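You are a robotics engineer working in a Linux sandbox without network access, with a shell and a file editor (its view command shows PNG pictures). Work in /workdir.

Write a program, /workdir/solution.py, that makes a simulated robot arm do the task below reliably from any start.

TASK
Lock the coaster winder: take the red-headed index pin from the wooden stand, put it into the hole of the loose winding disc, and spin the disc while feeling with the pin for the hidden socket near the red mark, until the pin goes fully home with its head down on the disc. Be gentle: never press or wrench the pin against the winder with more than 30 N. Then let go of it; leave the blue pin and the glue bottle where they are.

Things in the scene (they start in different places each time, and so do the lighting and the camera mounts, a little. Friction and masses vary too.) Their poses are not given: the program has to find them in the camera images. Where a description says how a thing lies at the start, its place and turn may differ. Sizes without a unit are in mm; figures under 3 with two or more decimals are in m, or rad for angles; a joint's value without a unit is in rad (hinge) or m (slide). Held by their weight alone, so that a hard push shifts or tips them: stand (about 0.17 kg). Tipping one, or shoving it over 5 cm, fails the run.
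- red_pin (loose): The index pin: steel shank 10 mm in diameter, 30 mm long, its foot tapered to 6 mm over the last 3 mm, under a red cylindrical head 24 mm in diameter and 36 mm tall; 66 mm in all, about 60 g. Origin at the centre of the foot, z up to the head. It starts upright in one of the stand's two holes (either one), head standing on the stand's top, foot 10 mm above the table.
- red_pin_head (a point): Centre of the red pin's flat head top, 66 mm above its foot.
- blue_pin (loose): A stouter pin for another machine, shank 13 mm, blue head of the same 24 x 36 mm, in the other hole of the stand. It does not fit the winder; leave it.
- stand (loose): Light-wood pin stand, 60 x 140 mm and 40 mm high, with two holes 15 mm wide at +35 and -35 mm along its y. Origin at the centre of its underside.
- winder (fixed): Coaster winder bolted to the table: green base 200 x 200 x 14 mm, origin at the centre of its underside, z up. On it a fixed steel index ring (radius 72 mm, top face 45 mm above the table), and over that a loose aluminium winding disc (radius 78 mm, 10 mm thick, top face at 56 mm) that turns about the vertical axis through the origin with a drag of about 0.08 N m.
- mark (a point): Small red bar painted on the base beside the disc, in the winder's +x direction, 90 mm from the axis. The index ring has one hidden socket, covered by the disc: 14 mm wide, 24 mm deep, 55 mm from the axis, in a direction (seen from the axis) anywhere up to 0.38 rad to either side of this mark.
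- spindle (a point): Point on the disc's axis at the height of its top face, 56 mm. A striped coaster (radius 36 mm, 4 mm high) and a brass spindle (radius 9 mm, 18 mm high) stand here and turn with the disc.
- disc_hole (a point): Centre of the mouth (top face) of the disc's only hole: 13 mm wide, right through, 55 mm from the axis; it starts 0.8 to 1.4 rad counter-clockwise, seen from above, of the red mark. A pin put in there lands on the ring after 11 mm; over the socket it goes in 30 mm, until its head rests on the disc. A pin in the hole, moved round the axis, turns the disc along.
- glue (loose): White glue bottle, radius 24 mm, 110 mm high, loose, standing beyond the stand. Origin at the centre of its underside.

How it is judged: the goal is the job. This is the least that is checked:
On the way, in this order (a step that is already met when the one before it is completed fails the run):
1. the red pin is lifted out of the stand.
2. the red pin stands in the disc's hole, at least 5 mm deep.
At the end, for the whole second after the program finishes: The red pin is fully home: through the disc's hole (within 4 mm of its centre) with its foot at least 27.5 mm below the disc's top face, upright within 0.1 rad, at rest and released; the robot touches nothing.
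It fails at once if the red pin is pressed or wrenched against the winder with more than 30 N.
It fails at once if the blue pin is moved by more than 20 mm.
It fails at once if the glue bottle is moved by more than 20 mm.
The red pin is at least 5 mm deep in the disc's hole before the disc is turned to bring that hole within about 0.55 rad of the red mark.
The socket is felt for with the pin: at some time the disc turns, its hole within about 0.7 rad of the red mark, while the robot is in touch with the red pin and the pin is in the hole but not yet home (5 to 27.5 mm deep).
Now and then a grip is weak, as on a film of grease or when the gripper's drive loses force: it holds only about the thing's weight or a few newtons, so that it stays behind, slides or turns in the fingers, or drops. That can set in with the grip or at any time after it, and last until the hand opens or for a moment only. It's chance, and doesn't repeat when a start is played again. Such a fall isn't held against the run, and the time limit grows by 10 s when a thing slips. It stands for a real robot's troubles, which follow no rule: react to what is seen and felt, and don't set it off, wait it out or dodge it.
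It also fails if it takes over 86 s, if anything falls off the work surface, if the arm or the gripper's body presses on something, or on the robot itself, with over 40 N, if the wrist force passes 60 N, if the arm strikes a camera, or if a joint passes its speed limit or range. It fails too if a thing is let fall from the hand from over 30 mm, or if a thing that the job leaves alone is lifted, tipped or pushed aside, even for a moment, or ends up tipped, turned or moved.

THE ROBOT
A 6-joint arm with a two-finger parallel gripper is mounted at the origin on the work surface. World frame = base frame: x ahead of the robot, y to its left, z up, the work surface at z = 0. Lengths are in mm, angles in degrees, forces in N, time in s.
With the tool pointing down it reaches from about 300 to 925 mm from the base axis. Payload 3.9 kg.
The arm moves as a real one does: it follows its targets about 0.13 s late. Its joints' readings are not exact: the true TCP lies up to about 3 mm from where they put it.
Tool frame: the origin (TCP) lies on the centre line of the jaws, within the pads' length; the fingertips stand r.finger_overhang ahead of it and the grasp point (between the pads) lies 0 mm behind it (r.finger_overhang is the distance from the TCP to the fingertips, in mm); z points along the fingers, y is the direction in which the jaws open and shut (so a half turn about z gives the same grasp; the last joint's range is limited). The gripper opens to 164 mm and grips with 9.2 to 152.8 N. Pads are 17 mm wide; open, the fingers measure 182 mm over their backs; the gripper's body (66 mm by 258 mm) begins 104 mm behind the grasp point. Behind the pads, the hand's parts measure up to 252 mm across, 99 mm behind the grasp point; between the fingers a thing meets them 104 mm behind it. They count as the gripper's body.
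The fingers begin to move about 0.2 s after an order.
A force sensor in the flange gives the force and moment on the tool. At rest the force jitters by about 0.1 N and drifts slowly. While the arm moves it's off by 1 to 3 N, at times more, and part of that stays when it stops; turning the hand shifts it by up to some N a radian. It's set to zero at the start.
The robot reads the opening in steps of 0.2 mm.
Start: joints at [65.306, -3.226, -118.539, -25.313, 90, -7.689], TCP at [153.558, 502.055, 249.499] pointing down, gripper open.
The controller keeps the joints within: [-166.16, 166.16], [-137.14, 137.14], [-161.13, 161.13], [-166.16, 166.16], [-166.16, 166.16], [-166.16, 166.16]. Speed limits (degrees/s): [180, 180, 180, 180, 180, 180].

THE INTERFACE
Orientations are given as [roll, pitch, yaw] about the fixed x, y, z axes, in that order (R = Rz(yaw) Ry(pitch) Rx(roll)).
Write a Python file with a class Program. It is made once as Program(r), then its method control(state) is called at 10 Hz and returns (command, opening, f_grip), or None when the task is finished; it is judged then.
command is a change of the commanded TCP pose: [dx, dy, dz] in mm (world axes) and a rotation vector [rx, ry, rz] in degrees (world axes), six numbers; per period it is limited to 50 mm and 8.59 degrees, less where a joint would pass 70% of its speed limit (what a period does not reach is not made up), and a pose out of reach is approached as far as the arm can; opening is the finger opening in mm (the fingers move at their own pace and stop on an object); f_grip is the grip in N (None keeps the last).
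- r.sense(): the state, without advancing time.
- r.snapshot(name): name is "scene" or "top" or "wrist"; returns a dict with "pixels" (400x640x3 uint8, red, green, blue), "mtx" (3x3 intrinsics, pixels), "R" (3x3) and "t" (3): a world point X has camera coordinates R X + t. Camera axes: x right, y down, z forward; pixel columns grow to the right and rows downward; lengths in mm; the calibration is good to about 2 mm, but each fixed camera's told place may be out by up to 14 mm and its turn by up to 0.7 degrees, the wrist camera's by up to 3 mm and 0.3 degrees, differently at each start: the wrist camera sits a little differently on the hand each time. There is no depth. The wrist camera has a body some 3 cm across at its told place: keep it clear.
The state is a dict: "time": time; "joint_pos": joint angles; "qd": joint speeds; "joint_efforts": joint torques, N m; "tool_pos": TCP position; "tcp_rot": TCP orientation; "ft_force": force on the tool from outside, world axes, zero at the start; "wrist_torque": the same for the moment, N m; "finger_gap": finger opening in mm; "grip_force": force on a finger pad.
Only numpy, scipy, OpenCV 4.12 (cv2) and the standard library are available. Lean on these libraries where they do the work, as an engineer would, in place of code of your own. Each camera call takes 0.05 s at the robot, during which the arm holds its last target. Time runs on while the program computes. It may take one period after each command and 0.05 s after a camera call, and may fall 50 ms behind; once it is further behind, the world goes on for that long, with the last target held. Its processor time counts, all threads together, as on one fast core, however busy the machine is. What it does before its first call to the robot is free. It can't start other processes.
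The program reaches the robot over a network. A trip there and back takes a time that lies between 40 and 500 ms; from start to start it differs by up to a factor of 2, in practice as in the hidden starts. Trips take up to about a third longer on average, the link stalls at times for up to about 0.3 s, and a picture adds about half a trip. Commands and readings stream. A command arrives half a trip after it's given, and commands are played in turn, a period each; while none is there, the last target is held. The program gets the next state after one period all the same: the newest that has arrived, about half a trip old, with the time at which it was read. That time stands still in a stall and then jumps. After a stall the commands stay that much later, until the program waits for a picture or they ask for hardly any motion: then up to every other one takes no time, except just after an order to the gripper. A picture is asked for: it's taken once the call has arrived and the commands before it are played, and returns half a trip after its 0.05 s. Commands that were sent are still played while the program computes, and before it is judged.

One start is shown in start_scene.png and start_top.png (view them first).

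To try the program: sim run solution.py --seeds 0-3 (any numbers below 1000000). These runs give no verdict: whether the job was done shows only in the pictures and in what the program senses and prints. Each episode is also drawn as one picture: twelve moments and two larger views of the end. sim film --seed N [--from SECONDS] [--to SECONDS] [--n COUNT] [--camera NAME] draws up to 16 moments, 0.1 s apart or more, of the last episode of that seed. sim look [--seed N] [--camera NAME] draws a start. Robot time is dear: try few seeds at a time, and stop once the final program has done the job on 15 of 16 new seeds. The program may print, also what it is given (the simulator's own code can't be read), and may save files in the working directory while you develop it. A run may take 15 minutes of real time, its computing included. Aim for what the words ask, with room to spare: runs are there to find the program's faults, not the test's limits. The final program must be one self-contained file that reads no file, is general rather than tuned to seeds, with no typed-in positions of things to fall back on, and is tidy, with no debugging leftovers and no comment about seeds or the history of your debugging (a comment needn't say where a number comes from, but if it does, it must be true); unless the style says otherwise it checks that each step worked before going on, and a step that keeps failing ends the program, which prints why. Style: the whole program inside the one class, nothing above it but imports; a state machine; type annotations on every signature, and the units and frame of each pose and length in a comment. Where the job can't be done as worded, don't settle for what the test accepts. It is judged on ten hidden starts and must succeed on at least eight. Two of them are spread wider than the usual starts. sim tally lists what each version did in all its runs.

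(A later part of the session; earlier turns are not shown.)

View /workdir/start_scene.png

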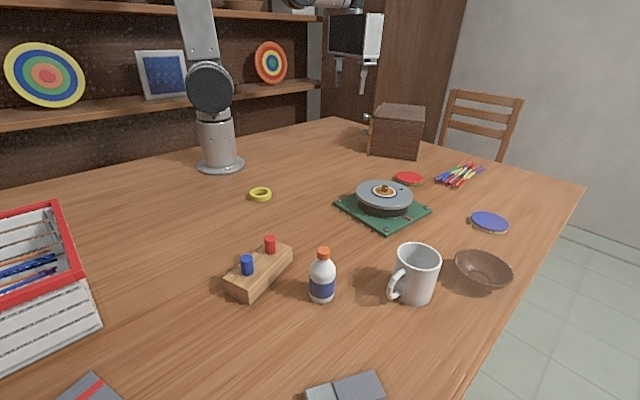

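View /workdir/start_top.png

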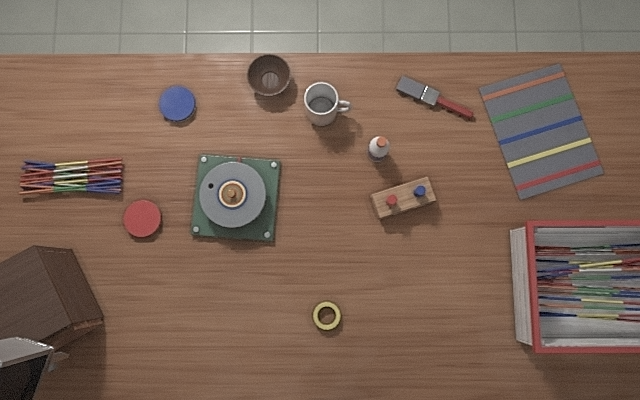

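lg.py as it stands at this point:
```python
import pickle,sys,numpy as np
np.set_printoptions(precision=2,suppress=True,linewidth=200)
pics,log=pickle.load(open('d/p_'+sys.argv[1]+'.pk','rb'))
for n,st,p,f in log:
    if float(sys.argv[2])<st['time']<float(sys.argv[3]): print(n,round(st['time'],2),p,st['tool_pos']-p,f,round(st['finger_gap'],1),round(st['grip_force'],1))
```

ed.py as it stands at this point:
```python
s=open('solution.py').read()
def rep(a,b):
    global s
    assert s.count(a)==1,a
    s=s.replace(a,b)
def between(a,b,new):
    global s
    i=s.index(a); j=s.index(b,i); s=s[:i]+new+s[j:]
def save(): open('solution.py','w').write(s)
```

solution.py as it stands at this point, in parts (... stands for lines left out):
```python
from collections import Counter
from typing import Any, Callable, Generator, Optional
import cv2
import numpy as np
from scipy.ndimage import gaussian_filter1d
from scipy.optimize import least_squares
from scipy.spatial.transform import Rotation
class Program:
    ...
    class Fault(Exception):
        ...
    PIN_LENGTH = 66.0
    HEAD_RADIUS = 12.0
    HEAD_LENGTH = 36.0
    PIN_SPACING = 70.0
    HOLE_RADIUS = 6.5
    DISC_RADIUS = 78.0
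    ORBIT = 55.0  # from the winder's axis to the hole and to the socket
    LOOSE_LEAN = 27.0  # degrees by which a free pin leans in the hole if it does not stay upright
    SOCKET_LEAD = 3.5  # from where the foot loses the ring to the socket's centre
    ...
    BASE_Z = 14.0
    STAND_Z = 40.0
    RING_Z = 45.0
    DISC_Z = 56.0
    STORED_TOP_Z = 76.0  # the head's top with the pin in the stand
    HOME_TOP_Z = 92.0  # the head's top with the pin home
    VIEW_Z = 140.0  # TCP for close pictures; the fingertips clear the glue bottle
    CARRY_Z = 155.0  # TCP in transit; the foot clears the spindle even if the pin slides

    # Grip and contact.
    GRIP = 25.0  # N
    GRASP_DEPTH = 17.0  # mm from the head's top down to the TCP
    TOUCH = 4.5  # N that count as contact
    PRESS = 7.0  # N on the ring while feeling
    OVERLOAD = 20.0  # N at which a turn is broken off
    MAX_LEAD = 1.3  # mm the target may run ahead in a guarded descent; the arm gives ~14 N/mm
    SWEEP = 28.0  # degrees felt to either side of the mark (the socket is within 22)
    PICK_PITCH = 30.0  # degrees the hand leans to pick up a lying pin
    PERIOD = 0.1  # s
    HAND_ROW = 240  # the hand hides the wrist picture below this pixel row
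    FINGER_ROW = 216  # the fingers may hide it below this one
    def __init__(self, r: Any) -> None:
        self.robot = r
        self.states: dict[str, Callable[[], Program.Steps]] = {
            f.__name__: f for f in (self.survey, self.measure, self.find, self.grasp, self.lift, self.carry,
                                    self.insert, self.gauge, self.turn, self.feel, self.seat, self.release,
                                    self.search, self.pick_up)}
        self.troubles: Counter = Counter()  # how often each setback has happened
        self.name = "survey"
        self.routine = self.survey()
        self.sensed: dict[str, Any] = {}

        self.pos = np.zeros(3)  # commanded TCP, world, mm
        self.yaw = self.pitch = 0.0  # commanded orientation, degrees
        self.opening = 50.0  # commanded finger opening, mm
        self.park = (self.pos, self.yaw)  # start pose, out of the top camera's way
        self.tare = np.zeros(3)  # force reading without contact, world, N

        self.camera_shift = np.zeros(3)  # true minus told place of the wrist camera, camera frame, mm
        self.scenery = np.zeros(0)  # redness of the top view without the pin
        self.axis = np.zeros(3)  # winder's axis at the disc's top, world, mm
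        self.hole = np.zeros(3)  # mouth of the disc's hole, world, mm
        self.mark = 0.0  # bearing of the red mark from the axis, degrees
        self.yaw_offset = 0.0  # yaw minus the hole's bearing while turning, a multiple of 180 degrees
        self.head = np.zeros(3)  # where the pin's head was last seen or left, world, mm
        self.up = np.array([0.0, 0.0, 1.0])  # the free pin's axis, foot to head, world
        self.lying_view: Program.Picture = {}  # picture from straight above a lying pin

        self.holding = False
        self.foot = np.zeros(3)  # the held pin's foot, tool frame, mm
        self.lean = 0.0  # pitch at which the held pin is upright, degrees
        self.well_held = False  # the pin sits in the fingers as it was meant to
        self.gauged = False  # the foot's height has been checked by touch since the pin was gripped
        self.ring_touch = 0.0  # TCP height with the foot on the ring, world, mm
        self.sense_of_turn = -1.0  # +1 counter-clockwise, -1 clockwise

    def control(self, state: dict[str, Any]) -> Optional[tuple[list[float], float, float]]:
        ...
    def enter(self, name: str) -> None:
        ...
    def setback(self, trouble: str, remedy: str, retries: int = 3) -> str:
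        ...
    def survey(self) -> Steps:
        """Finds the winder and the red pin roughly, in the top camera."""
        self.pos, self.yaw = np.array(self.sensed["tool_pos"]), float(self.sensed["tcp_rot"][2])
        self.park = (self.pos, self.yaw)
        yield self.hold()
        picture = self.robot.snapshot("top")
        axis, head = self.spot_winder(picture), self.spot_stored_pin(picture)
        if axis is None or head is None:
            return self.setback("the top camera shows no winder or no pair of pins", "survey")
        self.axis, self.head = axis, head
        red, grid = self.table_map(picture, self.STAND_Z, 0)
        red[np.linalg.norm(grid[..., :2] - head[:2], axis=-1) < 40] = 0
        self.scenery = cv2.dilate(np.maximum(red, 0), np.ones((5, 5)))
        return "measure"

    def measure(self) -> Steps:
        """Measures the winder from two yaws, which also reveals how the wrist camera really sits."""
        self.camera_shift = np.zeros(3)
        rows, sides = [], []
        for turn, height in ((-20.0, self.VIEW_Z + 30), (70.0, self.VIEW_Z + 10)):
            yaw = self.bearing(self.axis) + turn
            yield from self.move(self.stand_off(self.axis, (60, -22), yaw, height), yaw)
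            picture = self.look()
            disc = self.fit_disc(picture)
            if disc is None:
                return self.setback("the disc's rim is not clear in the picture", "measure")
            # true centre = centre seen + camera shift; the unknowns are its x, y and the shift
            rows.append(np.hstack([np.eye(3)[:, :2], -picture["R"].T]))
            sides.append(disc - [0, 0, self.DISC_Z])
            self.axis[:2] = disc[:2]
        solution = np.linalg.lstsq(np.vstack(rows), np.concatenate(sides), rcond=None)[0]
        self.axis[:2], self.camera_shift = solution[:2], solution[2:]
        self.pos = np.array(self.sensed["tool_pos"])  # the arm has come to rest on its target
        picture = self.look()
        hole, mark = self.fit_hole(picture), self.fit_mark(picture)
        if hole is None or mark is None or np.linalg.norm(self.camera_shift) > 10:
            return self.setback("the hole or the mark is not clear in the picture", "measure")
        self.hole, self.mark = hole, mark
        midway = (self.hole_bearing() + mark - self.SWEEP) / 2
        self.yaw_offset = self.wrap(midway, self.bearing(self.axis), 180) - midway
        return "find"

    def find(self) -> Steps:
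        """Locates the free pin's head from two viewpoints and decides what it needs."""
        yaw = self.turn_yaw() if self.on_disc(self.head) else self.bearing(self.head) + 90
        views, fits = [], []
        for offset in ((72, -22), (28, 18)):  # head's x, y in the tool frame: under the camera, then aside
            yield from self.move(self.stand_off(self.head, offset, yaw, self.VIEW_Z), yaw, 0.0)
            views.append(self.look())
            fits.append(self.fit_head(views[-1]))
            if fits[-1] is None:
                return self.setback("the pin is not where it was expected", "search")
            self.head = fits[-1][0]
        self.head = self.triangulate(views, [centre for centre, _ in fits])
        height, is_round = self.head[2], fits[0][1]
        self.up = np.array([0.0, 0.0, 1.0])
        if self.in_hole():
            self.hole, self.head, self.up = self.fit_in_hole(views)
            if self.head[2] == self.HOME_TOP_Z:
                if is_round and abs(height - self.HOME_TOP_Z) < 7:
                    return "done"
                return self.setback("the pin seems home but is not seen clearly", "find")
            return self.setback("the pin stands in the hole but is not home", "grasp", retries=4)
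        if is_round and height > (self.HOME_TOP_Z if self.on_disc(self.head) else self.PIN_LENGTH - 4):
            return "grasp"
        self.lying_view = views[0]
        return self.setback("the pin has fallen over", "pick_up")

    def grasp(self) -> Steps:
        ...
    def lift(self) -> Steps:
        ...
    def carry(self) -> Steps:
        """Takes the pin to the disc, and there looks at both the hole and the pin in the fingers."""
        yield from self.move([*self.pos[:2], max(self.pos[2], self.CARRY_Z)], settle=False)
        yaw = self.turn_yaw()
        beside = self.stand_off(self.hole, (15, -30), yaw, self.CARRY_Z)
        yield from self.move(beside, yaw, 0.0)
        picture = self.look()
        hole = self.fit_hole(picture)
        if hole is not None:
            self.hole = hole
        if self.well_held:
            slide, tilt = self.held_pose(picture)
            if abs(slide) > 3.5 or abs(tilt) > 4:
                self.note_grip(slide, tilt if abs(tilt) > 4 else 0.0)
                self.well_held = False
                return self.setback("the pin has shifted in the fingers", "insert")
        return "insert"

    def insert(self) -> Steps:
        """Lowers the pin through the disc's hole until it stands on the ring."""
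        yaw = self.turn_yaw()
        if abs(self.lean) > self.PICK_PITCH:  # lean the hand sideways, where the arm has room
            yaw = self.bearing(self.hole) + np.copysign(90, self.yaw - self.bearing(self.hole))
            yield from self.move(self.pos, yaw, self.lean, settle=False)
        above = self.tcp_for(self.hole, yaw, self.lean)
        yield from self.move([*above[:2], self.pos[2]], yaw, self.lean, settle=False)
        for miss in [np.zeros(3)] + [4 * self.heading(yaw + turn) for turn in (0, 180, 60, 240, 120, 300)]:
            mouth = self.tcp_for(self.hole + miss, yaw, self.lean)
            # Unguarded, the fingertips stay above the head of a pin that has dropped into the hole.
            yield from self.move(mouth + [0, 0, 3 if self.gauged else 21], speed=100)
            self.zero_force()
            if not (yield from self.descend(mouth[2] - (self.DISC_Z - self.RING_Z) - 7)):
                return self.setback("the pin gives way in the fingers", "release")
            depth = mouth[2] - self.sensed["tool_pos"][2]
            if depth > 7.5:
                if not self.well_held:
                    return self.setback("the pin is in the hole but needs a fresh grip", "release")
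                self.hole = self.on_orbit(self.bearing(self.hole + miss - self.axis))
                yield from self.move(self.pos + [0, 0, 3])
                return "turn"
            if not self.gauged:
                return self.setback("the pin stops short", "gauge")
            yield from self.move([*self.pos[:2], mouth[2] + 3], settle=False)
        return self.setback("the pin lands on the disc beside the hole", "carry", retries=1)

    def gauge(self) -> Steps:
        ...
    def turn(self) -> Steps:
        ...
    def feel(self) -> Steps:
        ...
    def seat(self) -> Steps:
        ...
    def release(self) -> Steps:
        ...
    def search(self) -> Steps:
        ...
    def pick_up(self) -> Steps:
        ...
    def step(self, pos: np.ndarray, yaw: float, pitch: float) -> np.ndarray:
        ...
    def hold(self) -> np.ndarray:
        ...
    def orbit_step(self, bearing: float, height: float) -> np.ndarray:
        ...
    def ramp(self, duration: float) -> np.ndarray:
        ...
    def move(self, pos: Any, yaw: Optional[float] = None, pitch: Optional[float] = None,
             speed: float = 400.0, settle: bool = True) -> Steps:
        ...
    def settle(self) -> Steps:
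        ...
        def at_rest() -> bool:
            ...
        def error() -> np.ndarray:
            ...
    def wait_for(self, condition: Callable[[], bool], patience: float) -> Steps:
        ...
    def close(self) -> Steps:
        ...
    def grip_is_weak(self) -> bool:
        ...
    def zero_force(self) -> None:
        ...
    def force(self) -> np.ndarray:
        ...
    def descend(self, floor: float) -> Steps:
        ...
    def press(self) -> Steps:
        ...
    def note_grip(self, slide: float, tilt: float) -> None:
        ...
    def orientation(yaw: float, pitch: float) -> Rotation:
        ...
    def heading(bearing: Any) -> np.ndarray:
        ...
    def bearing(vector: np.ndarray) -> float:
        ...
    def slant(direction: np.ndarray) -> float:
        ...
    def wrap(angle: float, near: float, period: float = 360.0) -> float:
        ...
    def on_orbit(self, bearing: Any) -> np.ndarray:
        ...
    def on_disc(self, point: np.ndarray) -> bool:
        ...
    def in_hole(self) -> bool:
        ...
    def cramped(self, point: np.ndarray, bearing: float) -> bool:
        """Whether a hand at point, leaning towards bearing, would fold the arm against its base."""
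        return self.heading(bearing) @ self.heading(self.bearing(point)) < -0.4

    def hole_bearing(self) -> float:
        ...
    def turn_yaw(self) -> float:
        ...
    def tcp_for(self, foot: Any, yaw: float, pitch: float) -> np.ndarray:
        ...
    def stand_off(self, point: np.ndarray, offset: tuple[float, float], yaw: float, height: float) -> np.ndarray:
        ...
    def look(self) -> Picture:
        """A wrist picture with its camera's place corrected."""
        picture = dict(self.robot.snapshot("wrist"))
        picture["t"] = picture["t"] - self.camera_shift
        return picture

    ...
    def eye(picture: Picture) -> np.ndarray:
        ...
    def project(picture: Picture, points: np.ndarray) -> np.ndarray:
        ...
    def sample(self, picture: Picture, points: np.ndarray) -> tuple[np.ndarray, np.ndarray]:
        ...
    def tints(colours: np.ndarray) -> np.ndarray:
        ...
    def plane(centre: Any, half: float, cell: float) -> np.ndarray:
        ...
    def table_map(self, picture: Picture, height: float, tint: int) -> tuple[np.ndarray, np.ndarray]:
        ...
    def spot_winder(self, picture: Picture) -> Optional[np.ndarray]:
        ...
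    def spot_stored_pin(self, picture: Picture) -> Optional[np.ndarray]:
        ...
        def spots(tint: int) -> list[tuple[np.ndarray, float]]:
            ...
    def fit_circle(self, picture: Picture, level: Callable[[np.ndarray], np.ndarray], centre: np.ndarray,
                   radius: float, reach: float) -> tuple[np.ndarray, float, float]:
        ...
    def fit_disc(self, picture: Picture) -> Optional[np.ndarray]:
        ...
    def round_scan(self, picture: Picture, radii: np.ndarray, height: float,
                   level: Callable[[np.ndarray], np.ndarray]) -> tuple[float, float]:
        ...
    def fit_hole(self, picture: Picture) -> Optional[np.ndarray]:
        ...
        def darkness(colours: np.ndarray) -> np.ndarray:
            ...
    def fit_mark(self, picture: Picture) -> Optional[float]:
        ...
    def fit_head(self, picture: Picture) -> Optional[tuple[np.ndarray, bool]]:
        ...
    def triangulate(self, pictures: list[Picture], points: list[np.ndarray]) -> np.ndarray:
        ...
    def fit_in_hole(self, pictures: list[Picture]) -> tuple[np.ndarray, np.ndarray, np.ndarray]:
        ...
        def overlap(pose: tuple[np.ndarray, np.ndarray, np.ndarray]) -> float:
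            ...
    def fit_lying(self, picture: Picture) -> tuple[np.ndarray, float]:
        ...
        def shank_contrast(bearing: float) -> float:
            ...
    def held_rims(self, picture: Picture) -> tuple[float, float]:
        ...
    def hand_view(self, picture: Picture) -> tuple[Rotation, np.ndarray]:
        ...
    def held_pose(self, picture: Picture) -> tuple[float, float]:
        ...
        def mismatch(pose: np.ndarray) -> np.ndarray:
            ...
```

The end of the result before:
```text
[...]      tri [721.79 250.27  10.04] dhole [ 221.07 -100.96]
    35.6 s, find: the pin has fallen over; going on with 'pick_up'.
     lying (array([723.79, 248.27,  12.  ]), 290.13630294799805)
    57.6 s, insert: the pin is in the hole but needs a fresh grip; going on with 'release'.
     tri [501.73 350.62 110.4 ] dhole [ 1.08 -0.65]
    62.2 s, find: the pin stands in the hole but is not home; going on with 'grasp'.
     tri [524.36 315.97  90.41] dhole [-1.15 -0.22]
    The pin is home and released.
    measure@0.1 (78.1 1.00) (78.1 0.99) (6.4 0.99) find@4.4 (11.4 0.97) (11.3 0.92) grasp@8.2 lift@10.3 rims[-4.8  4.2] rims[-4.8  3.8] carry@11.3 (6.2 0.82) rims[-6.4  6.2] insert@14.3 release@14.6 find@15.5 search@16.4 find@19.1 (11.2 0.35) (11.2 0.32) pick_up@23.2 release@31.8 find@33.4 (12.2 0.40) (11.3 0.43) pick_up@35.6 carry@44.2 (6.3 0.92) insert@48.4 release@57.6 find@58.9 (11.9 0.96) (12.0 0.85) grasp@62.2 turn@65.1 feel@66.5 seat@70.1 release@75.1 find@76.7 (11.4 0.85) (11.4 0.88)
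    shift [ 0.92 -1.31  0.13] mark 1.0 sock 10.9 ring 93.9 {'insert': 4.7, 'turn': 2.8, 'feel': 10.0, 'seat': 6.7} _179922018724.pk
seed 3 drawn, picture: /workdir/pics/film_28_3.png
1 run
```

```bash
cd /workdir; sim film --seed 3 --from 24 --to 58 --n 16; python3 lg.py 179921991511 47 49 | cut -c1-110
```

View /workdir/pics/film_28_3.png

```text
picture: /workdir/pics/part_4_3.png
seat 47.08 [627.05  61.35  79.1 ] [ 0.03 -0.09  1.31] [-0.1  0.1  0.5] 23.4 25.0
seat 47.18 [627.05  61.35  78.62] [ 0.   -0.08  1.31] [-0.04  0.04  0.48] 23.4 25.0
seat 47.28 [627.05  61.35  78.18] [ 0.05 -0.1   1.31] [-0.16  0.03  0.49] 23.4 25.0
seat 47.38 [627.05  61.35  77.68] [ 0.05 -0.08  1.31] [-0.19 -0.21  0.23] 23.4 25.0
seat 47.48 [627.05  61.35  77.19] [ 0.03 -0.13  1.31] [-0.13  0.11  0.21] 23.4 25.0
seat 47.58 [627.05  61.35  76.72] [ 0.02 -0.06  1.31] [-0.05 -0.3   0.2 ] 23.4 25.0
seat 47.68 [627.05  61.35  76.27] [ 0.04 -0.08  1.31] [-0.3  -0.42  0.15] 23.4 25.0
seat 47.78 [627.05  61.35  75.74] [ 0.   -0.12  1.31] [-0.42 -0.5  -0.09] 23.4 25.0
seat 47.88 [627.05  61.35  75.31] [ 0.04 -0.07  1.31] [-0.66 -0.49 -0.05] 23.4 25.0
seat 47.98 [627.05  61.35  74.83] [ 0.06 -0.1   1.31] [-0.22 -0.24 -0.14] 23.4 25.0
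seat 48.08 [627.05  61.35  74.34] [ 0.04 -0.12  1.31] [-0.59 -0.36 -0.22] 23.4 25.0
seat 48.18 [627.05  61.35  73.86] [ 0.03 -0.08  1.31] [-0.88 -0.09  0.03] 23.4 25.0
seat 48.28 [627.05  61.35  74.73] [ 0.44 -0.08  0.41] [-1.58 -0.14  4.5 ] 23.4 25.0
release 48.38 [627.05  61.35  75.79] [ 0.78 -0.1  -0.7 ] [-1.8  -0.21  7.89] 23.4 25.0
release 48.48 [627.05  61.35  75.79] [ 0.83 -0.07 -0.71] [-2.01 -0.1   8.07] 23.4 25.0
release 48.58 [627.05  61.35  75.79] [ 0.61 -0.05 -0.68] [ 0.54 -0.21  3.76] 23.4 25.0
release 48.68 [627.05  61.35  75.79] [ 0.09 -0.07 -0.66] [ 0.37 -0.93  3.46] 23.4 25.0
release 48.78 [627.05  61.35  75.79] [-0.17 -0.03 -0.63] [ 0.52 -0.31  2.38] 23.4 25.0
release 48.88 [627.05  61.35  75.79] [-0.29 -0.05 -0.62] [0.56 0.1  0.72] 23.4 25.0
release 48.98 [627.05  61.35  75.79] [-0.36  0.07 -0.57] [ 0.5  -0.19  0.03] 23.4 25.0
```

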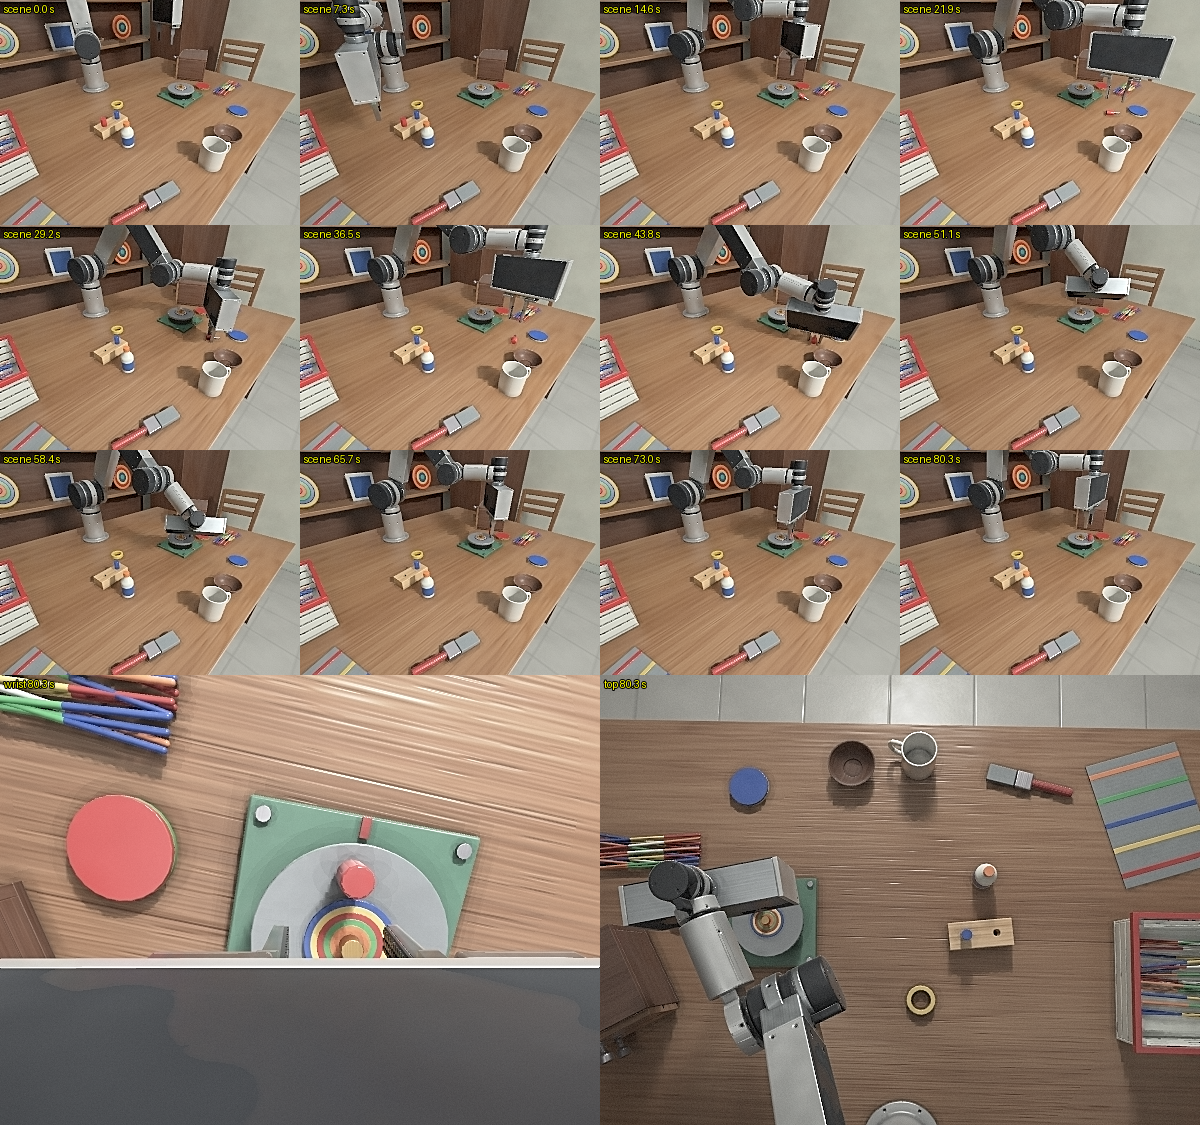

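```bash
cd /workdir; python3 - <<'E'
from ed import *
rep("        return self.heading(bearing) @ self.heading(self.bearing(point)) < -0.4","        return np.linalg.norm(point[:2]) < 560 and self.heading(bearing) @ self.heading(self.bearing(point)) < -0.4")
rep('''lean the hand sideways, where the arm has room
            yaw = self.bearing(self.hole) + np.copysign(90, self.yaw - self.bearing(self.hole))
''','''lean the hand sideways, over the free way to the stand
            yaw = self.bearing(self.hole) + np.copysign(90, self.lean * (self.stand_bearing - self.bearing(self.hole)))
''')
rep("        self.axis, self.head = axis, head\n","        self.axis, self.head, self.stand_bearing = axis, head, self.bearing(head)\n")
rep("        self.head = np.zeros(3)  #","        self.stand_bearing = 0.0  # bearing of the stand from the robot's base, degrees\n        self.head = np.zeros(3)  #")
rep('''        for turn, height in ((-20.0, self.VIEW_Z + 30), (70.0, self.VIEW_Z + 10)):
            yaw = self.bearing(self.axis) + turn
            yield from self.move(self.stand_off(self.axis, (60, -22), yaw, height), yaw)
''','''        for turn in (-40.0, 70.0):
            yaw = self.bearing(self.axis) + turn
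            yield from self.move(self.stand_off(self.axis, self.UNDER_CAMERA, yaw, self.VIEW_Z + 25), yaw)
''')
rep("for offset in ((72, -22), (28, 18)):  # head's x, y in the tool frame: under the camera, then aside","for offset in (self.UNDER_CAMERA, self.BESIDE_CAMERA):")
rep("self.stand_off(self.hole, (15, -30), yaw","self.stand_off(self.hole, self.BESIDE_PIN, yaw")
rep("    # Grip and contact.","""    # Where a thing is put to be looked at: x, y in the tool frame, mm.
    UNDER_CAMERA = (74.0, -22.0)
    BESIDE_CAMERA = (28.0, 18.0)
    BESIDE_PIN = (15.0, -30.0)

    # Grip and contact.""")
rep('''        picture["t"] = picture["t"] - self.camera_shift
''','''        picture["t"] = picture["t"] - self.camera_shift
        self.sensed = self.robot.sense()
''')
rep('''        self.hole, self.mark = hole, mark
''','''        self.hole, self.mark = hole, mark
        if not self.SWEEP < self.hole_bearing() - mark < 110:
            return self.setback("the hole and the mark do not fit together", "measure")
''')
rep("A wrist picture with its camera's place corrected.","A wrist picture with its camera's place corrected; the sensed state is brought up to date.")
import ed; ed.save()
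E
cat solution.py; awk 'length>120' solution.py; python3 -m pyflakes solution.py
```

```text
from collections import Counter
from typing import Any, Callable, Generator, Optional

import cv2
import numpy as np
from scipy.ndimage import gaussian_filter1d
from scipy.optimize import least_squares
from scipy.spatial.transform import Rotation


class Program:
    """Takes the red pin from its stand and locks the coaster winder with it.

    A state machine. Each state is a generator that yields one arm command per period and
    returns the name of the next state:

        survey > measure > find > grasp > lift > carry > insert > turn > feel > seat > release > find > done

    Whenever the grip or the pin's depth is in doubt, the pin is put down and `find` decides from
    pictures how to go on. A dropped pin is recovered by search > find > pick_up > carry.

    Units: mm, degrees, N, s. Positions are in the world (base) frame unless marked "tool frame".
    The hand's orientation is Rz(yaw) Ry(pitch) Rx(180): pitch 0 points straight down.
    Bearings are angles about world z, counter-clockwise from world x.
    """

    Steps = Generator[np.ndarray, None, Any]  # yields commands, returns a result
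    Picture = dict[str, np.ndarray]

    class Fault(Exception):
        """A step failed in a way that no state can make good."""

    # Sizes of the things, mm.
    PIN_LENGTH = 66.0
    HEAD_RADIUS = 12.0
    HEAD_LENGTH = 36.0
    PIN_SPACING = 70.0
    HOLE_RADIUS = 6.5
    DISC_RADIUS = 78.0
    ORBIT = 55.0  # from the winder's axis to the hole and to the socket
    LOOSE_LEAN = 27.0  # degrees by which a free pin leans in the hole if it does not stay upright
    SOCKET_LEAD = 3.5  # from where the foot loses the ring to the socket's centre

    # Heights above the table (world z), mm.
    BASE_Z = 14.0
    STAND_Z = 40.0
    RING_Z = 45.0
    DISC_Z = 56.0
    STORED_TOP_Z = 76.0  # the head's top with the pin in the stand
    HOME_TOP_Z = 92.0  # the head's top with the pin home
    VIEW_Z = 140.0  # TCP for close pictures; the fingertips clear the glue bottle
    CARRY_Z = 155.0  # TCP in transit; the foot clears the spindle even if the pin slides

    # Where a thing is put to be looked at: x, y in the tool frame, mm.
    UNDER_CAMERA = (74.0, -22.0)
    BESIDE_CAMERA = (28.0, 18.0)
    BESIDE_PIN = (15.0, -30.0)

    # Grip and contact.
    GRIP = 25.0  # N
    GRASP_DEPTH = 17.0  # mm from the head's top down to the TCP
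    TOUCH = 4.5  # N that count as contact
    PRESS = 7.0  # N on the ring while feeling
    OVERLOAD = 20.0  # N at which a turn is broken off
    MAX_LEAD = 1.3  # mm the target may run ahead in a guarded descent; the arm gives ~14 N/mm
    SWEEP = 28.0  # degrees felt to either side of the mark (the socket is within 22)
    PICK_PITCH = 30.0  # degrees the hand leans to pick up a lying pin

    PERIOD = 0.1  # s
    HAND_ROW = 240  # the hand hides the wrist picture below this pixel row
    FINGER_ROW = 216  # the fingers may hide it below this one

    def __init__(self, r: Any) -> None:
        self.robot = r
        self.states: dict[str, Callable[[], Program.Steps]] = {
            f.__name__: f for f in (self.survey, self.measure, self.find, self.grasp, self.lift, self.carry,
                                    self.insert, self.gauge, self.turn, self.feel, self.seat, self.release,
                                    self.search, self.pick_up)}
        self.troubles: Counter = Counter()  # how often each setback has happened
        self.name = "survey"
        self.routine = self.survey()
        self.sensed: dict[str, Any] = {}

        self.pos = np.zeros(3)  # commanded TCP, world, mm
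        self.yaw = self.pitch = 0.0  # commanded orientation, degrees
        self.opening = 50.0  # commanded finger opening, mm
        self.park = (self.pos, self.yaw)  # start pose, out of the top camera's way
        self.tare = np.zeros(3)  # force reading without contact, world, N

        self.camera_shift = np.zeros(3)  # true minus told place of the wrist camera, camera frame, mm
        self.scenery = np.zeros(0)  # redness of the top view without the pin
        self.axis = np.zeros(3)  # winder's axis at the disc's top, world, mm
        self.hole = np.zeros(3)  # mouth of the disc's hole, world, mm
        self.mark = 0.0  # bearing of the red mark from the axis, degrees
        self.yaw_offset = 0.0  # yaw minus the hole's bearing while turning, a multiple of 180 degrees
        self.stand_bearing = 0.0  # bearing of the stand from the robot's base, degrees
        self.head = np.zeros(3)  # where the pin's head was last seen or left, world, mm
        self.up = np.array([0.0, 0.0, 1.0])  # the free pin's axis, foot to head, world
        self.lying_view: Program.Picture = {}  # picture from straight above a lying pin

        self.holding = False
        self.foot = np.zeros(3)  # the held pin's foot, tool frame, mm
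        self.lean = 0.0  # pitch at which the held pin is upright, degrees
        self.well_held = False  # the pin sits in the fingers as it was meant to
        self.gauged = False  # the foot's height has been checked by touch since the pin was gripped
        self.ring_touch = 0.0  # TCP height with the foot on the ring, world, mm
        self.sense_of_turn = -1.0  # +1 counter-clockwise, -1 clockwise

    def control(self, state: dict[str, Any]) -> Optional[tuple[list[float], float, float]]:
        """Advances the state machine by one period."""
        self.sensed = state
        try:
            if self.holding and state["finger_gap"] < 1.5 * self.HEAD_RADIUS:
                self.holding = False
                self.enter(self.setback("the pin slipped out of the fingers", "release"))
            while True:
                try:
                    return next(self.routine).tolist(), self.opening, self.GRIP
                except StopIteration as end:
                    if end.value == "done":
                        print("The pin is home and released.")
                        return None
                    self.enter(end.value)
        except self.Fault as fault:
            print(f"Giving up in '{self.name}': {fault}.")
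            return None

    def enter(self, name: str) -> None:
        self.name, self.routine = name, self.states[name]()

    def setback(self, trouble: str, remedy: str, retries: int = 3) -> str:
        """Reports a setback and passes on the state that deals with it, unless it keeps happening."""
        self.troubles[trouble] += 1
        if self.troubles[trouble] > retries:
            raise self.Fault(f"{trouble}, {retries + 1} times over")
        print(f"{self.sensed['time']:.1f} s, {self.name}: {trouble}; going on with '{remedy}'.")
        return remedy

    # ------------------------------------------------------------------ states

    def survey(self) -> Steps:
        """Finds the winder and the red pin roughly, in the top camera."""
        self.pos, self.yaw = np.array(self.sensed["tool_pos"]), float(self.sensed["tcp_rot"][2])
        self.park = (self.pos, self.yaw)
        yield self.hold()
        picture = self.robot.snapshot("top")
        axis, head = self.spot_winder(picture), self.spot_stored_pin(picture)
        if axis is None or head is None:
            return self.setback("the top camera shows no winder or no pair of pins", "survey")
        self.axis, self.head, self.stand_bearing = axis, head, self.bearing(head)
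        red, grid = self.table_map(picture, self.STAND_Z, 0)
        red[np.linalg.norm(grid[..., :2] - head[:2], axis=-1) < 40] = 0
        self.scenery = cv2.dilate(np.maximum(red, 0), np.ones((5, 5)))
        return "measure"

    def measure(self) -> Steps:
        """Measures the winder from two yaws, which also reveals how the wrist camera really sits."""
        self.camera_shift = np.zeros(3)
        rows, sides = [], []
        for turn in (-40.0, 70.0):
            yaw = self.bearing(self.axis) + turn
            yield from self.move(self.stand_off(self.axis, self.UNDER_CAMERA, yaw, self.VIEW_Z + 25), yaw)
            picture = self.look()
            disc = self.fit_disc(picture)
            if disc is None:
                return self.setback("the disc's rim is not clear in the picture", "measure")
            # true centre = centre seen + camera shift; the unknowns are its x, y and the shift
            rows.append(np.hstack([np.eye(3)[:, :2], -picture["R"].T]))
            sides.append(disc - [0, 0, self.DISC_Z])
            self.axis[:2] = disc[:2]
        solution = np.linalg.lstsq(np.vstack(rows), np.concatenate(sides), rcond=None)[0]
        self.axis[:2], self.camera_shift = solution[:2], solution[2:]
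        self.pos = np.array(self.sensed["tool_pos"])  # the arm has come to rest on its target
        picture = self.look()
        hole, mark = self.fit_hole(picture), self.fit_mark(picture)
        if hole is None or mark is None or np.linalg.norm(self.camera_shift) > 10:
            return self.setback("the hole or the mark is not clear in the picture", "measure")
        self.hole, self.mark = hole, mark
        if not self.SWEEP < self.hole_bearing() - mark < 110:
            return self.setback("the hole and the mark do not fit together", "measure")
        midway = (self.hole_bearing() + mark - self.SWEEP) / 2
        self.yaw_offset = self.wrap(midway, self.bearing(self.axis), 180) - midway
        return "find"

    def find(self) -> Steps:
        """Locates the free pin's head from two viewpoints and decides what it needs."""
        yaw = self.turn_yaw() if self.on_disc(self.head) else self.bearing(self.head) + 90
        views, fits = [], []
        for offset in (self.UNDER_CAMERA, self.BESIDE_CAMERA):
            yield from self.move(self.stand_off(self.head, offset, yaw, self.VIEW_Z), yaw, 0.0)
            views.append(self.look())
            fits.append(self.fit_head(views[-1]))
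            if fits[-1] is None:
                return self.setback("the pin is not where it was expected", "search")
            self.head = fits[-1][0]
        self.head = self.triangulate(views, [centre for centre, _ in fits])
        height, is_round = self.head[2], fits[0][1]
        self.up = np.array([0.0, 0.0, 1.0])
        if self.in_hole():
            self.hole, self.head, self.up = self.fit_in_hole(views)
            if self.head[2] == self.HOME_TOP_Z:
                if is_round and abs(height - self.HOME_TOP_Z) < 7:
                    return "done"
                return self.setback("the pin seems home but is not seen clearly", "find")
            return self.setback("the pin stands in the hole but is not home", "grasp", retries=4)
        if is_round and height > (self.HOME_TOP_Z if self.on_disc(self.head) else self.PIN_LENGTH - 4):
            return "grasp"
        self.lying_view = views[0]
        return self.setback("the pin has fallen over", "pick_up")

    def grasp(self) -> Steps:
        """Grips the head of the standing pin; one that leans in the disc's hole is then set upright."""
        in_hole = self.in_hole()
        if not in_hole and abs(self.head[2] - self.STORED_TOP_Z) < 4:
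            self.head[2] = self.STORED_TOP_Z
        point = self.head - self.GRASP_DEPTH * self.up
        yaw = self.yaw
        if self.slant(self.up) > 7:  # too much for the jaws to squeeze upright: take it by its flanks
            yaw = self.wrap(self.bearing(self.up), self.bearing(point), 180)
        tilt = float(np.degrees(np.arctan2(self.up @ self.heading(yaw), self.up[2])))
        pitch = 0.0 if abs(tilt) > 7 and self.cramped(point, self.bearing(self.up)) else tilt
        self.opening = 50.0
        yield from self.move(point + [0, 0, 40], yaw, pitch, settle=False)
        yield from self.move(point, speed=100)
        if not (yield from self.close()):
            return self.setback("the fingers got no firm hold of the head", "release")
        self.note_grip(0.0, pitch - tilt)
        self.well_held = pitch == tilt
        if not in_hole:
            return "lift"
        foot_z = max(self.head[2] - self.PIN_LENGTH * self.up[2] + 1.5, self.RING_Z + 1)
        yield from self.move(self.pos + 1.5 * self.up, settle=False)
        yield from self.move(self.tcp_for([*self.hole[:2], foot_z], yaw, self.lean), yaw, self.lean, speed=30)
        if not self.well_held:
            self.zero_force()
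            yield from self.descend(self.pos[2] - 6)
            return self.setback("the pin is upright again but needs a fresh grip", "release")
        yield from self.move(self.pos, self.turn_yaw())
        self.sense_of_turn = -1.0
        return "turn"

    def lift(self) -> Steps:
        """Draws the pin out of the stand, and puts it back if it slides in the fingers."""
        start, gripped = self.pos, self.held_rims(self.look())[0]
        yield from self.move(start + [0, 0, 40], speed=100)
        if abs(self.held_rims(self.look())[0] - gripped) > 1.0 or self.grip_is_weak():
            yield from self.move(start + [0, 0, 31], speed=80)
            self.zero_force()
            yield from self.descend(start[2] + 8)
            return self.setback("the pin is not held firmly", "release")
        return "carry"

    def carry(self) -> Steps:
        """Takes the pin to the disc, and there looks at both the hole and the pin in the fingers."""
        yield from self.move([*self.pos[:2], max(self.pos[2], self.CARRY_Z)], settle=False)
        yaw = self.turn_yaw()
        beside = self.stand_off(self.hole, self.BESIDE_PIN, yaw, self.CARRY_Z)
        yield from self.move(beside, yaw, 0.0)
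        picture = self.look()
        hole = self.fit_hole(picture)
        if hole is not None:
            self.hole = hole
        if self.well_held:
            slide, tilt = self.held_pose(picture)
            if abs(slide) > 3.5 or abs(tilt) > 4:
                self.note_grip(slide, tilt if abs(tilt) > 4 else 0.0)
                self.well_held = False
                return self.setback("the pin has shifted in the fingers", "insert")
        return "insert"

    def insert(self) -> Steps:
        """Lowers the pin through the disc's hole until it stands on the ring."""
        yaw = self.turn_yaw()
        if abs(self.lean) > self.PICK_PITCH:  # lean the hand sideways, over the free way to the stand
            yaw = self.bearing(self.hole) + np.copysign(90, self.lean * (self.stand_bearing - self.bearing(self.hole)))
            yield from self.move(self.pos, yaw, self.lean, settle=False)
        above = self.tcp_for(self.hole, yaw, self.lean)
        yield from self.move([*above[:2], self.pos[2]], yaw, self.lean, settle=False)
        for miss in [np.zeros(3)] + [4 * self.heading(yaw + turn) for turn in (0, 180, 60, 240, 120, 300)]:
            mouth = self.tcp_for(self.hole + miss, yaw, self.lean)
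            # Unguarded, the fingertips stay above the head of a pin that has dropped into the hole.
            yield from self.move(mouth + [0, 0, 3 if self.gauged else 21], speed=100)
            self.zero_force()
            if not (yield from self.descend(mouth[2] - (self.DISC_Z - self.RING_Z) - 7)):
< truncated lines 285-624 >
...de the picture)."""
        u, v = self.project(picture, points).transpose(2, 0, 1)
        pixels = picture["pixels"].astype(np.float32)
        inside = (u >= 0) & (u < pixels.shape[1]) & (v >= 0) & (v < pixels.shape[0])
        return cv2.remap(pixels, u, v, cv2.INTER_LINEAR), np.where(inside, v, np.inf)

    @staticmethod
    def tints(colours: np.ndarray) -> np.ndarray:
        """Redness, greenness and blueness, all near or below zero for wood and grey."""
        r, g, b = np.moveaxis(colours, -1, 0)
        return np.stack([(r - g - 1.5 * np.abs(g - b)) / (r + 20),
                         (g - np.maximum(r, b)) / (g + 20),
                         (b - np.maximum(r, g)) / (b + 20)])

    @staticmethod
    def plane(centre: Any, half: float, cell: float) -> np.ndarray:
        """A square horizontal grid of world points; columns run along x and rows along y."""
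        ticks = np.arange(-half, half + cell / 2, cell)
        x, y = np.meshgrid(ticks, ticks)
        return np.stack([x, y, np.zeros_like(x)], axis=-1) + centre

    def table_map(self, picture: Picture, height: float, tint: int) -> tuple[np.ndarray, np.ndarray]:
        """One tint of the top picture over the arm's reach in 3 mm cells, and the cells' world points."""
        grid = self.plane([self.eye(picture)[0], 0, height], 660, 3)
        return self.tints(self.sample(picture, grid)[0])[tint], grid

    def spot_winder(self, picture: Picture) -> Optional[np.ndarray]:
        """The middle of the 200 mm green square, at the disc's height."""
        green, grid = self.table_map(picture, self.BASE_Z, 1)
        mask = (cv2.GaussianBlur(green, (0, 0), 0.7) > 0.03).astype(np.uint8)
        mask = cv2.morphologyEx(mask, cv2.MORPH_CLOSE, np.ones((5, 5)))
        outlines = cv2.findContours(mask, cv2.RETR_EXTERNAL, cv2.CHAIN_APPROX_SIMPLE)[0]
        for outline in sorted(outlines, key=cv2.contourArea, reverse=True):
            (column, row), size, _ = cv2.minAreaRect(outline)
            if 150 < 3 * min(size) and 3 * max(size) < 250:
                return np.array([*grid[round(row), round(column), :2], self.DISC_Z])
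        return None

    def spot_stored_pin(self, picture: Picture) -> Optional[np.ndarray]:
        """The lone red spot that has a lone blue spot PIN_SPACING away."""
        def spots(tint: int) -> list[tuple[np.ndarray, float]]:
            level, grid = self.table_map(picture, self.STORED_TOP_Z, tint)
            level = np.maximum(cv2.GaussianBlur(level, (0, 0), 1.3), 0)
            level = level - cv2.dilate(level, cv2.circle(np.zeros((17, 17), np.uint8), (8, 8), 8, 1))
            peaks = (level > 0.08) & (level == cv2.dilate(level, np.ones((9, 9))))
            return list(zip(grid[peaks], level[peaks]))

        reds, blues = spots(0), spots(2)
        pairs = [(min(redness, blueness), red) for red, redness in reds for blue, blueness in blues
                 if abs(np.linalg.norm(red - blue) - self.PIN_SPACING) < 10]
        return max(pairs, key=lambda pair: pair[0])[1] if pairs else None

    def fit_circle(self, picture: Picture, level: Callable[[np.ndarray], np.ndarray], centre: np.ndarray,
                   radius: float, reach: float) -> tuple[np.ndarray, float, float]:
        """Fits a horizontal circle to where level(colour) falls outwards, within reach mm of a guess.

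        Returns its centre, its radius and the share of the rim that was found on it.
        """
        spokes = self.heading(np.arange(0.0, 360.0, 5.0))
        centre = np.array(centre, float)
        for width in (reach, 2.5):
            radii = radius + np.linspace(-width, width, 41)
            colours, rows = self.sample(picture, centre + spokes[:, None] * radii[:, None])
            profile = level(colours)
            edge = (profile[:, :-4] - profile[:, 4:]).argmax(axis=1) + 2
            seen = (rows.max(axis=1) < self.HAND_ROW) & (edge > 2) & (edge < 38)
            if seen.sum() < 12:
                return centre, radius, 0.0
            rim = (centre + spokes * radii[edge, None])[seen, :2]
            fit = least_squares(lambda c: np.linalg.norm(rim - c[:2], axis=1) - c[2], [*centre[:2], radius],
                                loss="cauchy", f_scale=0.4)
            centre[:2], radius = fit.x[:2], fit.x[2]
        return centre, radius, float((np.abs(fit.fun) < 0.8).sum() / len(spokes))

    def fit_disc(self, picture: Picture) -> Optional[np.ndarray]:
        """The disc's centre in space; its distance follows from its known size."""
        grid = self.plane(self.axis, 90, 1)
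        blue = np.clip(self.tints(self.sample(picture, grid)[0])[2], 0, 0.3)
        coaster_rim = cv2.circle(np.zeros((81, 81), np.float32), (40, 40), 34, 1, 3)
        column, row = cv2.minMaxLoc(cv2.filter2D(blue, -1, coaster_rim, borderType=cv2.BORDER_CONSTANT))[3]
        centre, radius, found = self.fit_circle(picture, lambda c: c[..., 2], grid[row, column], self.DISC_RADIUS, 5)
        if found < 0.45 or abs(radius - self.DISC_RADIUS) > 3:
            return None
        return self.eye(picture) + (centre - self.eye(picture)) * self.DISC_RADIUS / radius

    def round_scan(self, picture: Picture, radii: np.ndarray, height: float,
                   level: Callable[[np.ndarray], np.ndarray]) -> tuple[float, float]:
        """The bearing from the winder's axis at which level(colour) peaks, and by how much."""
        bearings = np.arange(0.0, 360.0)
        colours, rows = self.sample(picture, [*self.axis[:2], height] + self.heading(bearings) * radii[:, None, None])
        profile = level(colours).mean(axis=0)
        seen = rows.max(axis=0) < self.FINGER_ROW
        profile = np.where(seen, profile - np.median(profile[seen]), 0)
        profile = sum(np.roll(profile, k) for k in range(-3, 4)) / 7
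        return self.wrap(bearings[profile.argmax()], 0), float(profile.max())

    def fit_hole(self, picture: Picture) -> Optional[np.ndarray]:
        """The mouth of the hole: the dark circle on the orbit."""
        def darkness(colours: np.ndarray) -> np.ndarray:
            return -colours.max(axis=-1)

        bearing, _ = self.round_scan(picture, self.ORBIT + np.arange(-3.0, 4.0), self.DISC_Z, darkness)
        centre, radius, found = self.fit_circle(picture, darkness, self.on_orbit(bearing), self.HOLE_RADIUS, 4)
        on_orbit = abs(np.linalg.norm(centre - self.axis) - self.ORBIT) < 2.5
        return centre if found > 0.7 and on_orbit and abs(radius - self.HOLE_RADIUS) < 1 else None

    def fit_mark(self, picture: Picture) -> Optional[float]:
        """The bearing of the red mark, which lies on the green base."""
        bearing, contrast = self.round_scan(picture, np.arange(89.0, 97.0), self.BASE_Z, lambda c: self.tints(c)[0])
        return bearing if contrast > 0.1 else None

    def fit_head(self, picture: Picture) -> Optional[tuple[np.ndarray, bool]]:
        """The red head near self.head, as it appears at that height, and whether it is round."""
        grid = self.plane(self.head, 60, 1)
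        colours, rows = self.sample(picture, grid)
        red = np.where(rows < self.HAND_ROW, np.maximum(self.tints(colours)[0], 0), 0).astype(np.float32)
        spot = cv2.GaussianBlur(cv2.erode(red, np.ones((7, 7))), (0, 0), 5)
        lone = spot - cv2.GaussianBlur(spot, (0, 0), 14)
        _, strength, _, (column, row) = cv2.minMaxLoc(lone[15:-15, 15:-15])
        if strength < 0.05:
            return None
        guess = grid[row + 15, column + 15]
        centre, radius, found = self.fit_circle(picture, lambda c: self.tints(c)[0], guess, self.HEAD_RADIUS, 5)
        if found < 0.5 or np.linalg.norm(centre - guess) > 6:
            return guess, False
        return centre, found > 0.7

    def triangulate(self, pictures: list[Picture], points: list[np.ndarray]) -> np.ndarray:
        """The point closest to the lines of sight from each picture's camera through its point."""
        rows, sides = [], []
        for picture, point in zip(pictures, points):
            ray = point - self.eye(picture)
            rows.append(np.eye(3) - np.outer(ray, ray) / (ray @ ray))
            sides.append(rows[-1] @ point)
        return np.linalg.solve(sum(rows), sum(sides))

    def fit_in_hole(self, pictures: list[Picture]) -> tuple[np.ndarray, np.ndarray, np.ndarray]:
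        """The hole's mouth, the head's top and the axis of a free pin in the hole near self.head.

        It is home, upright on the ring or leaning on the hole's edge; the pose whose outline best
        covers the red in the pictures is taken. Glare counts neither for nor against.
        """
        evidence = []
        for picture in pictures:
            pixels = picture["pixels"].astype(np.float32)
            red = np.clip(self.tints(pixels)[0] - 0.02, -0.06, 0.08)
            evidence.append(np.where(pixels.min(axis=-1) > 235, np.maximum(red, 0), red))
        spokes = self.heading(np.arange(0.0, 360.0, 20.0))

        def overlap(pose: tuple[np.ndarray, np.ndarray, np.ndarray]) -> float:
            _, top, up = pose
            rim = spokes - np.outer(spokes @ up, up)
            rim = top + (self.HEAD_RADIUS - 0.3) * rim / np.linalg.norm(rim, axis=1, keepdims=True)
            total = 0.0
            for picture, red in zip(pictures, evidence):
                hull = cv2.convexHull(self.project(picture, np.vstack([rim, rim - self.HEAD_LENGTH * up])))
                x, y, width, height = cv2.boundingRect(hull)
                mask = cv2.fillConvexPoly(np.zeros((height, width), np.uint8), np.int32(16 * (hull - [x, y])),
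                                          1, shift=4)
                window = red[y:y + height, x:x + width]
                total += float((window * mask).sum()) if window.shape == mask.shape else -np.inf
            return total

        nearest = self.bearing(self.head - self.axis)
        on_ring = self.RING_Z + self.PIN_LENGTH
        top_z = self.HOME_TOP_Z if self.head[2] < (self.HOME_TOP_Z + on_ring) / 2 - 1 else on_ring
        poses = [(self.on_orbit(nearest), np.array([*self.head[:2], top_z]), np.array([0.0, 0.0, 1.0]))]
        sin, cos = np.sin(np.radians(self.LOOSE_LEAN)), np.cos(np.radians(self.LOOSE_LEAN))
        ups = sin * self.heading(np.arange(0.0, 360.0, 5.0)) + [0, 0, cos]
        for hole in self.on_orbit(nearest + np.arange(-36.0, 37.0, 1.5)):
            tops = hole + (self.PIN_LENGTH - 4) * ups + [0, 0, self.RING_Z + 5 - self.DISC_Z]
            near = np.linalg.norm((tops - self.head)[:, :2], axis=1) < 20
            poses += [(hole, top, up) for top, up in zip(tops[near], ups[near])]
        return max(poses, key=overlap)

    def fit_lying(self, picture: Picture) -> tuple[np.ndarray, float]:
        """The centre of a lying pin's head, and the bearing from its foot to its head."""
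        floors = np.array([0.0, self.BASE_Z, self.STAND_Z, self.DISC_Z])
        if self.on_disc(self.head):
            floors = floors[[1, 3]]
        elif np.linalg.norm((self.head - self.axis)[:2]) > 2 * self.DISC_RADIUS - 14:
            floors = floors[[0, 2]]
        height = floors[np.abs(floors + 1.3 * self.HEAD_RADIUS - self.head[2]).argmin()] + self.HEAD_RADIUS
        grid = self.plane([*self.head[:2], height], 35, 0.5)
        red = cv2.GaussianBlur(self.tints(self.sample(picture, grid)[0])[0], (0, 0), 1.5)
        mask = cv2.morphologyEx((red > 0.5 * red.max()).astype(np.uint8), cv2.MORPH_OPEN, np.ones((13, 13)))
        outlines = cv2.findContours(mask, cv2.RETR_EXTERNAL, cv2.CHAIN_APPROX_SIMPLE)[0]
        if not outlines:
            raise self.Fault("the fallen pin's head cannot be made out")
        (column, row), (width, length), angle = cv2.minAreaRect(max(outlines, key=cv2.contourArea))
        if 0.5 * max(width, length) < 29:
            raise self.Fault("the fallen pin does not lie flat")
        centre = grid[round(row), round(column)]
        lengthwise = angle if width > length else angle + 90

        def shank_contrast(bearing: float) -> float:
            along = centre - np.arange(22.0, 44.0)[:, None] * self.heading(bearing)
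            across = np.arange(-12.0, 13.0)[:, None, None] * self.heading(bearing + 90)
            strip = np.log(self.sample(picture, along + across)[0].mean(axis=1) + 10)
            return min(np.linalg.norm(strip[9:16] - flank.mean(axis=0), axis=1).mean()
                       for flank in (strip[:4], strip[-4:]))

        return centre, max((lengthwise, lengthwise + 180), key=shank_contrast)

    def held_rims(self, picture: Picture) -> tuple[float, float]:
        """Where the held head's upper and lower rims appear: x in the tool frame's plane z = 0, mm.

        Towards the camera the redness falls in two steps, from top face to side to background.
        Colour finds the steps roughly; brightness, which is sharper, places them.
        """
        turned, eye = self.hand_view(picture)
        shifts = np.arange(-11.0, 20.0, 0.2)
        arc = self.HEAD_RADIUS * self.heading(self.bearing(eye) + np.linspace(-40, 40, 15))
        points = arc + shifts[:, None, None] * [1, eye[1] / eye[0], 0]
        colours, _ = self.sample(picture, points @ turned.as_matrix().T + self.sensed["tool_pos"])
        sums = np.cumsum(np.median(np.maximum(self.tints(colours)[0], -0.08), axis=1))
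        i, j = np.triu_indices(len(shifts) - 5, 10)
        i, j = i[i > 4], j[i > 4]
        best = np.argmax(sums[i] ** 2 / (i + 1) + (sums[j] - sums[i]) ** 2 / (j - i)
                         + (sums[-1] - sums[j]) ** 2 / (len(shifts) - 1 - j))
        slope = np.median(gaussian_filter1d(np.log(colours[..., 1] + 10), 2, axis=0, order=1), axis=1)
        upper, lower = (shifts[np.where(np.abs(shifts - rough) < 1.8, slope, -np.inf).argmax()]
                        for rough in (shifts[i[best]] - 0.4, shifts[j[best]] + 0.4))
        return upper, lower

    def hand_view(self, picture: Picture) -> tuple[Rotation, np.ndarray]:
        """The resting hand's sensed orientation, and the wrist camera's place in the tool frame, mm."""
        turned = Rotation.from_euler("xyz", self.sensed["tcp_rot"], degrees=True)
        return turned, turned.inv().apply(self.eye(picture) - self.sensed["tool_pos"])

    def held_pose(self, picture: Picture) -> tuple[float, float]:
        """How far the held pin has slid out (mm) and turned about the jaws' axis (degrees)."""
        _, eye = self.hand_view(picture)
        seen = np.array(self.held_rims(picture)) + [-0.4, 0.4]  # the side looks a little shorter than it is

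        def mismatch(pose: np.ndarray) -> np.ndarray:
            along = pose[0] - self.GRASP_DEPTH + np.array([0, self.HEAD_LENGTH])
            sin, cos = np.sin(np.radians(pose[1])), np.cos(np.radians(pose[1]))
            x, z = along * sin + self.HEAD_RADIUS * cos, along * cos - self.HEAD_RADIUS * sin
            return eye[0] + (x - eye[0]) * eye[2] / (eye[2] - z) - self.HEAD_RADIUS - seen

        slide, tilt = least_squares(mismatch, [0.0, 0.0]).x
        return float(slide), float(tilt)
```

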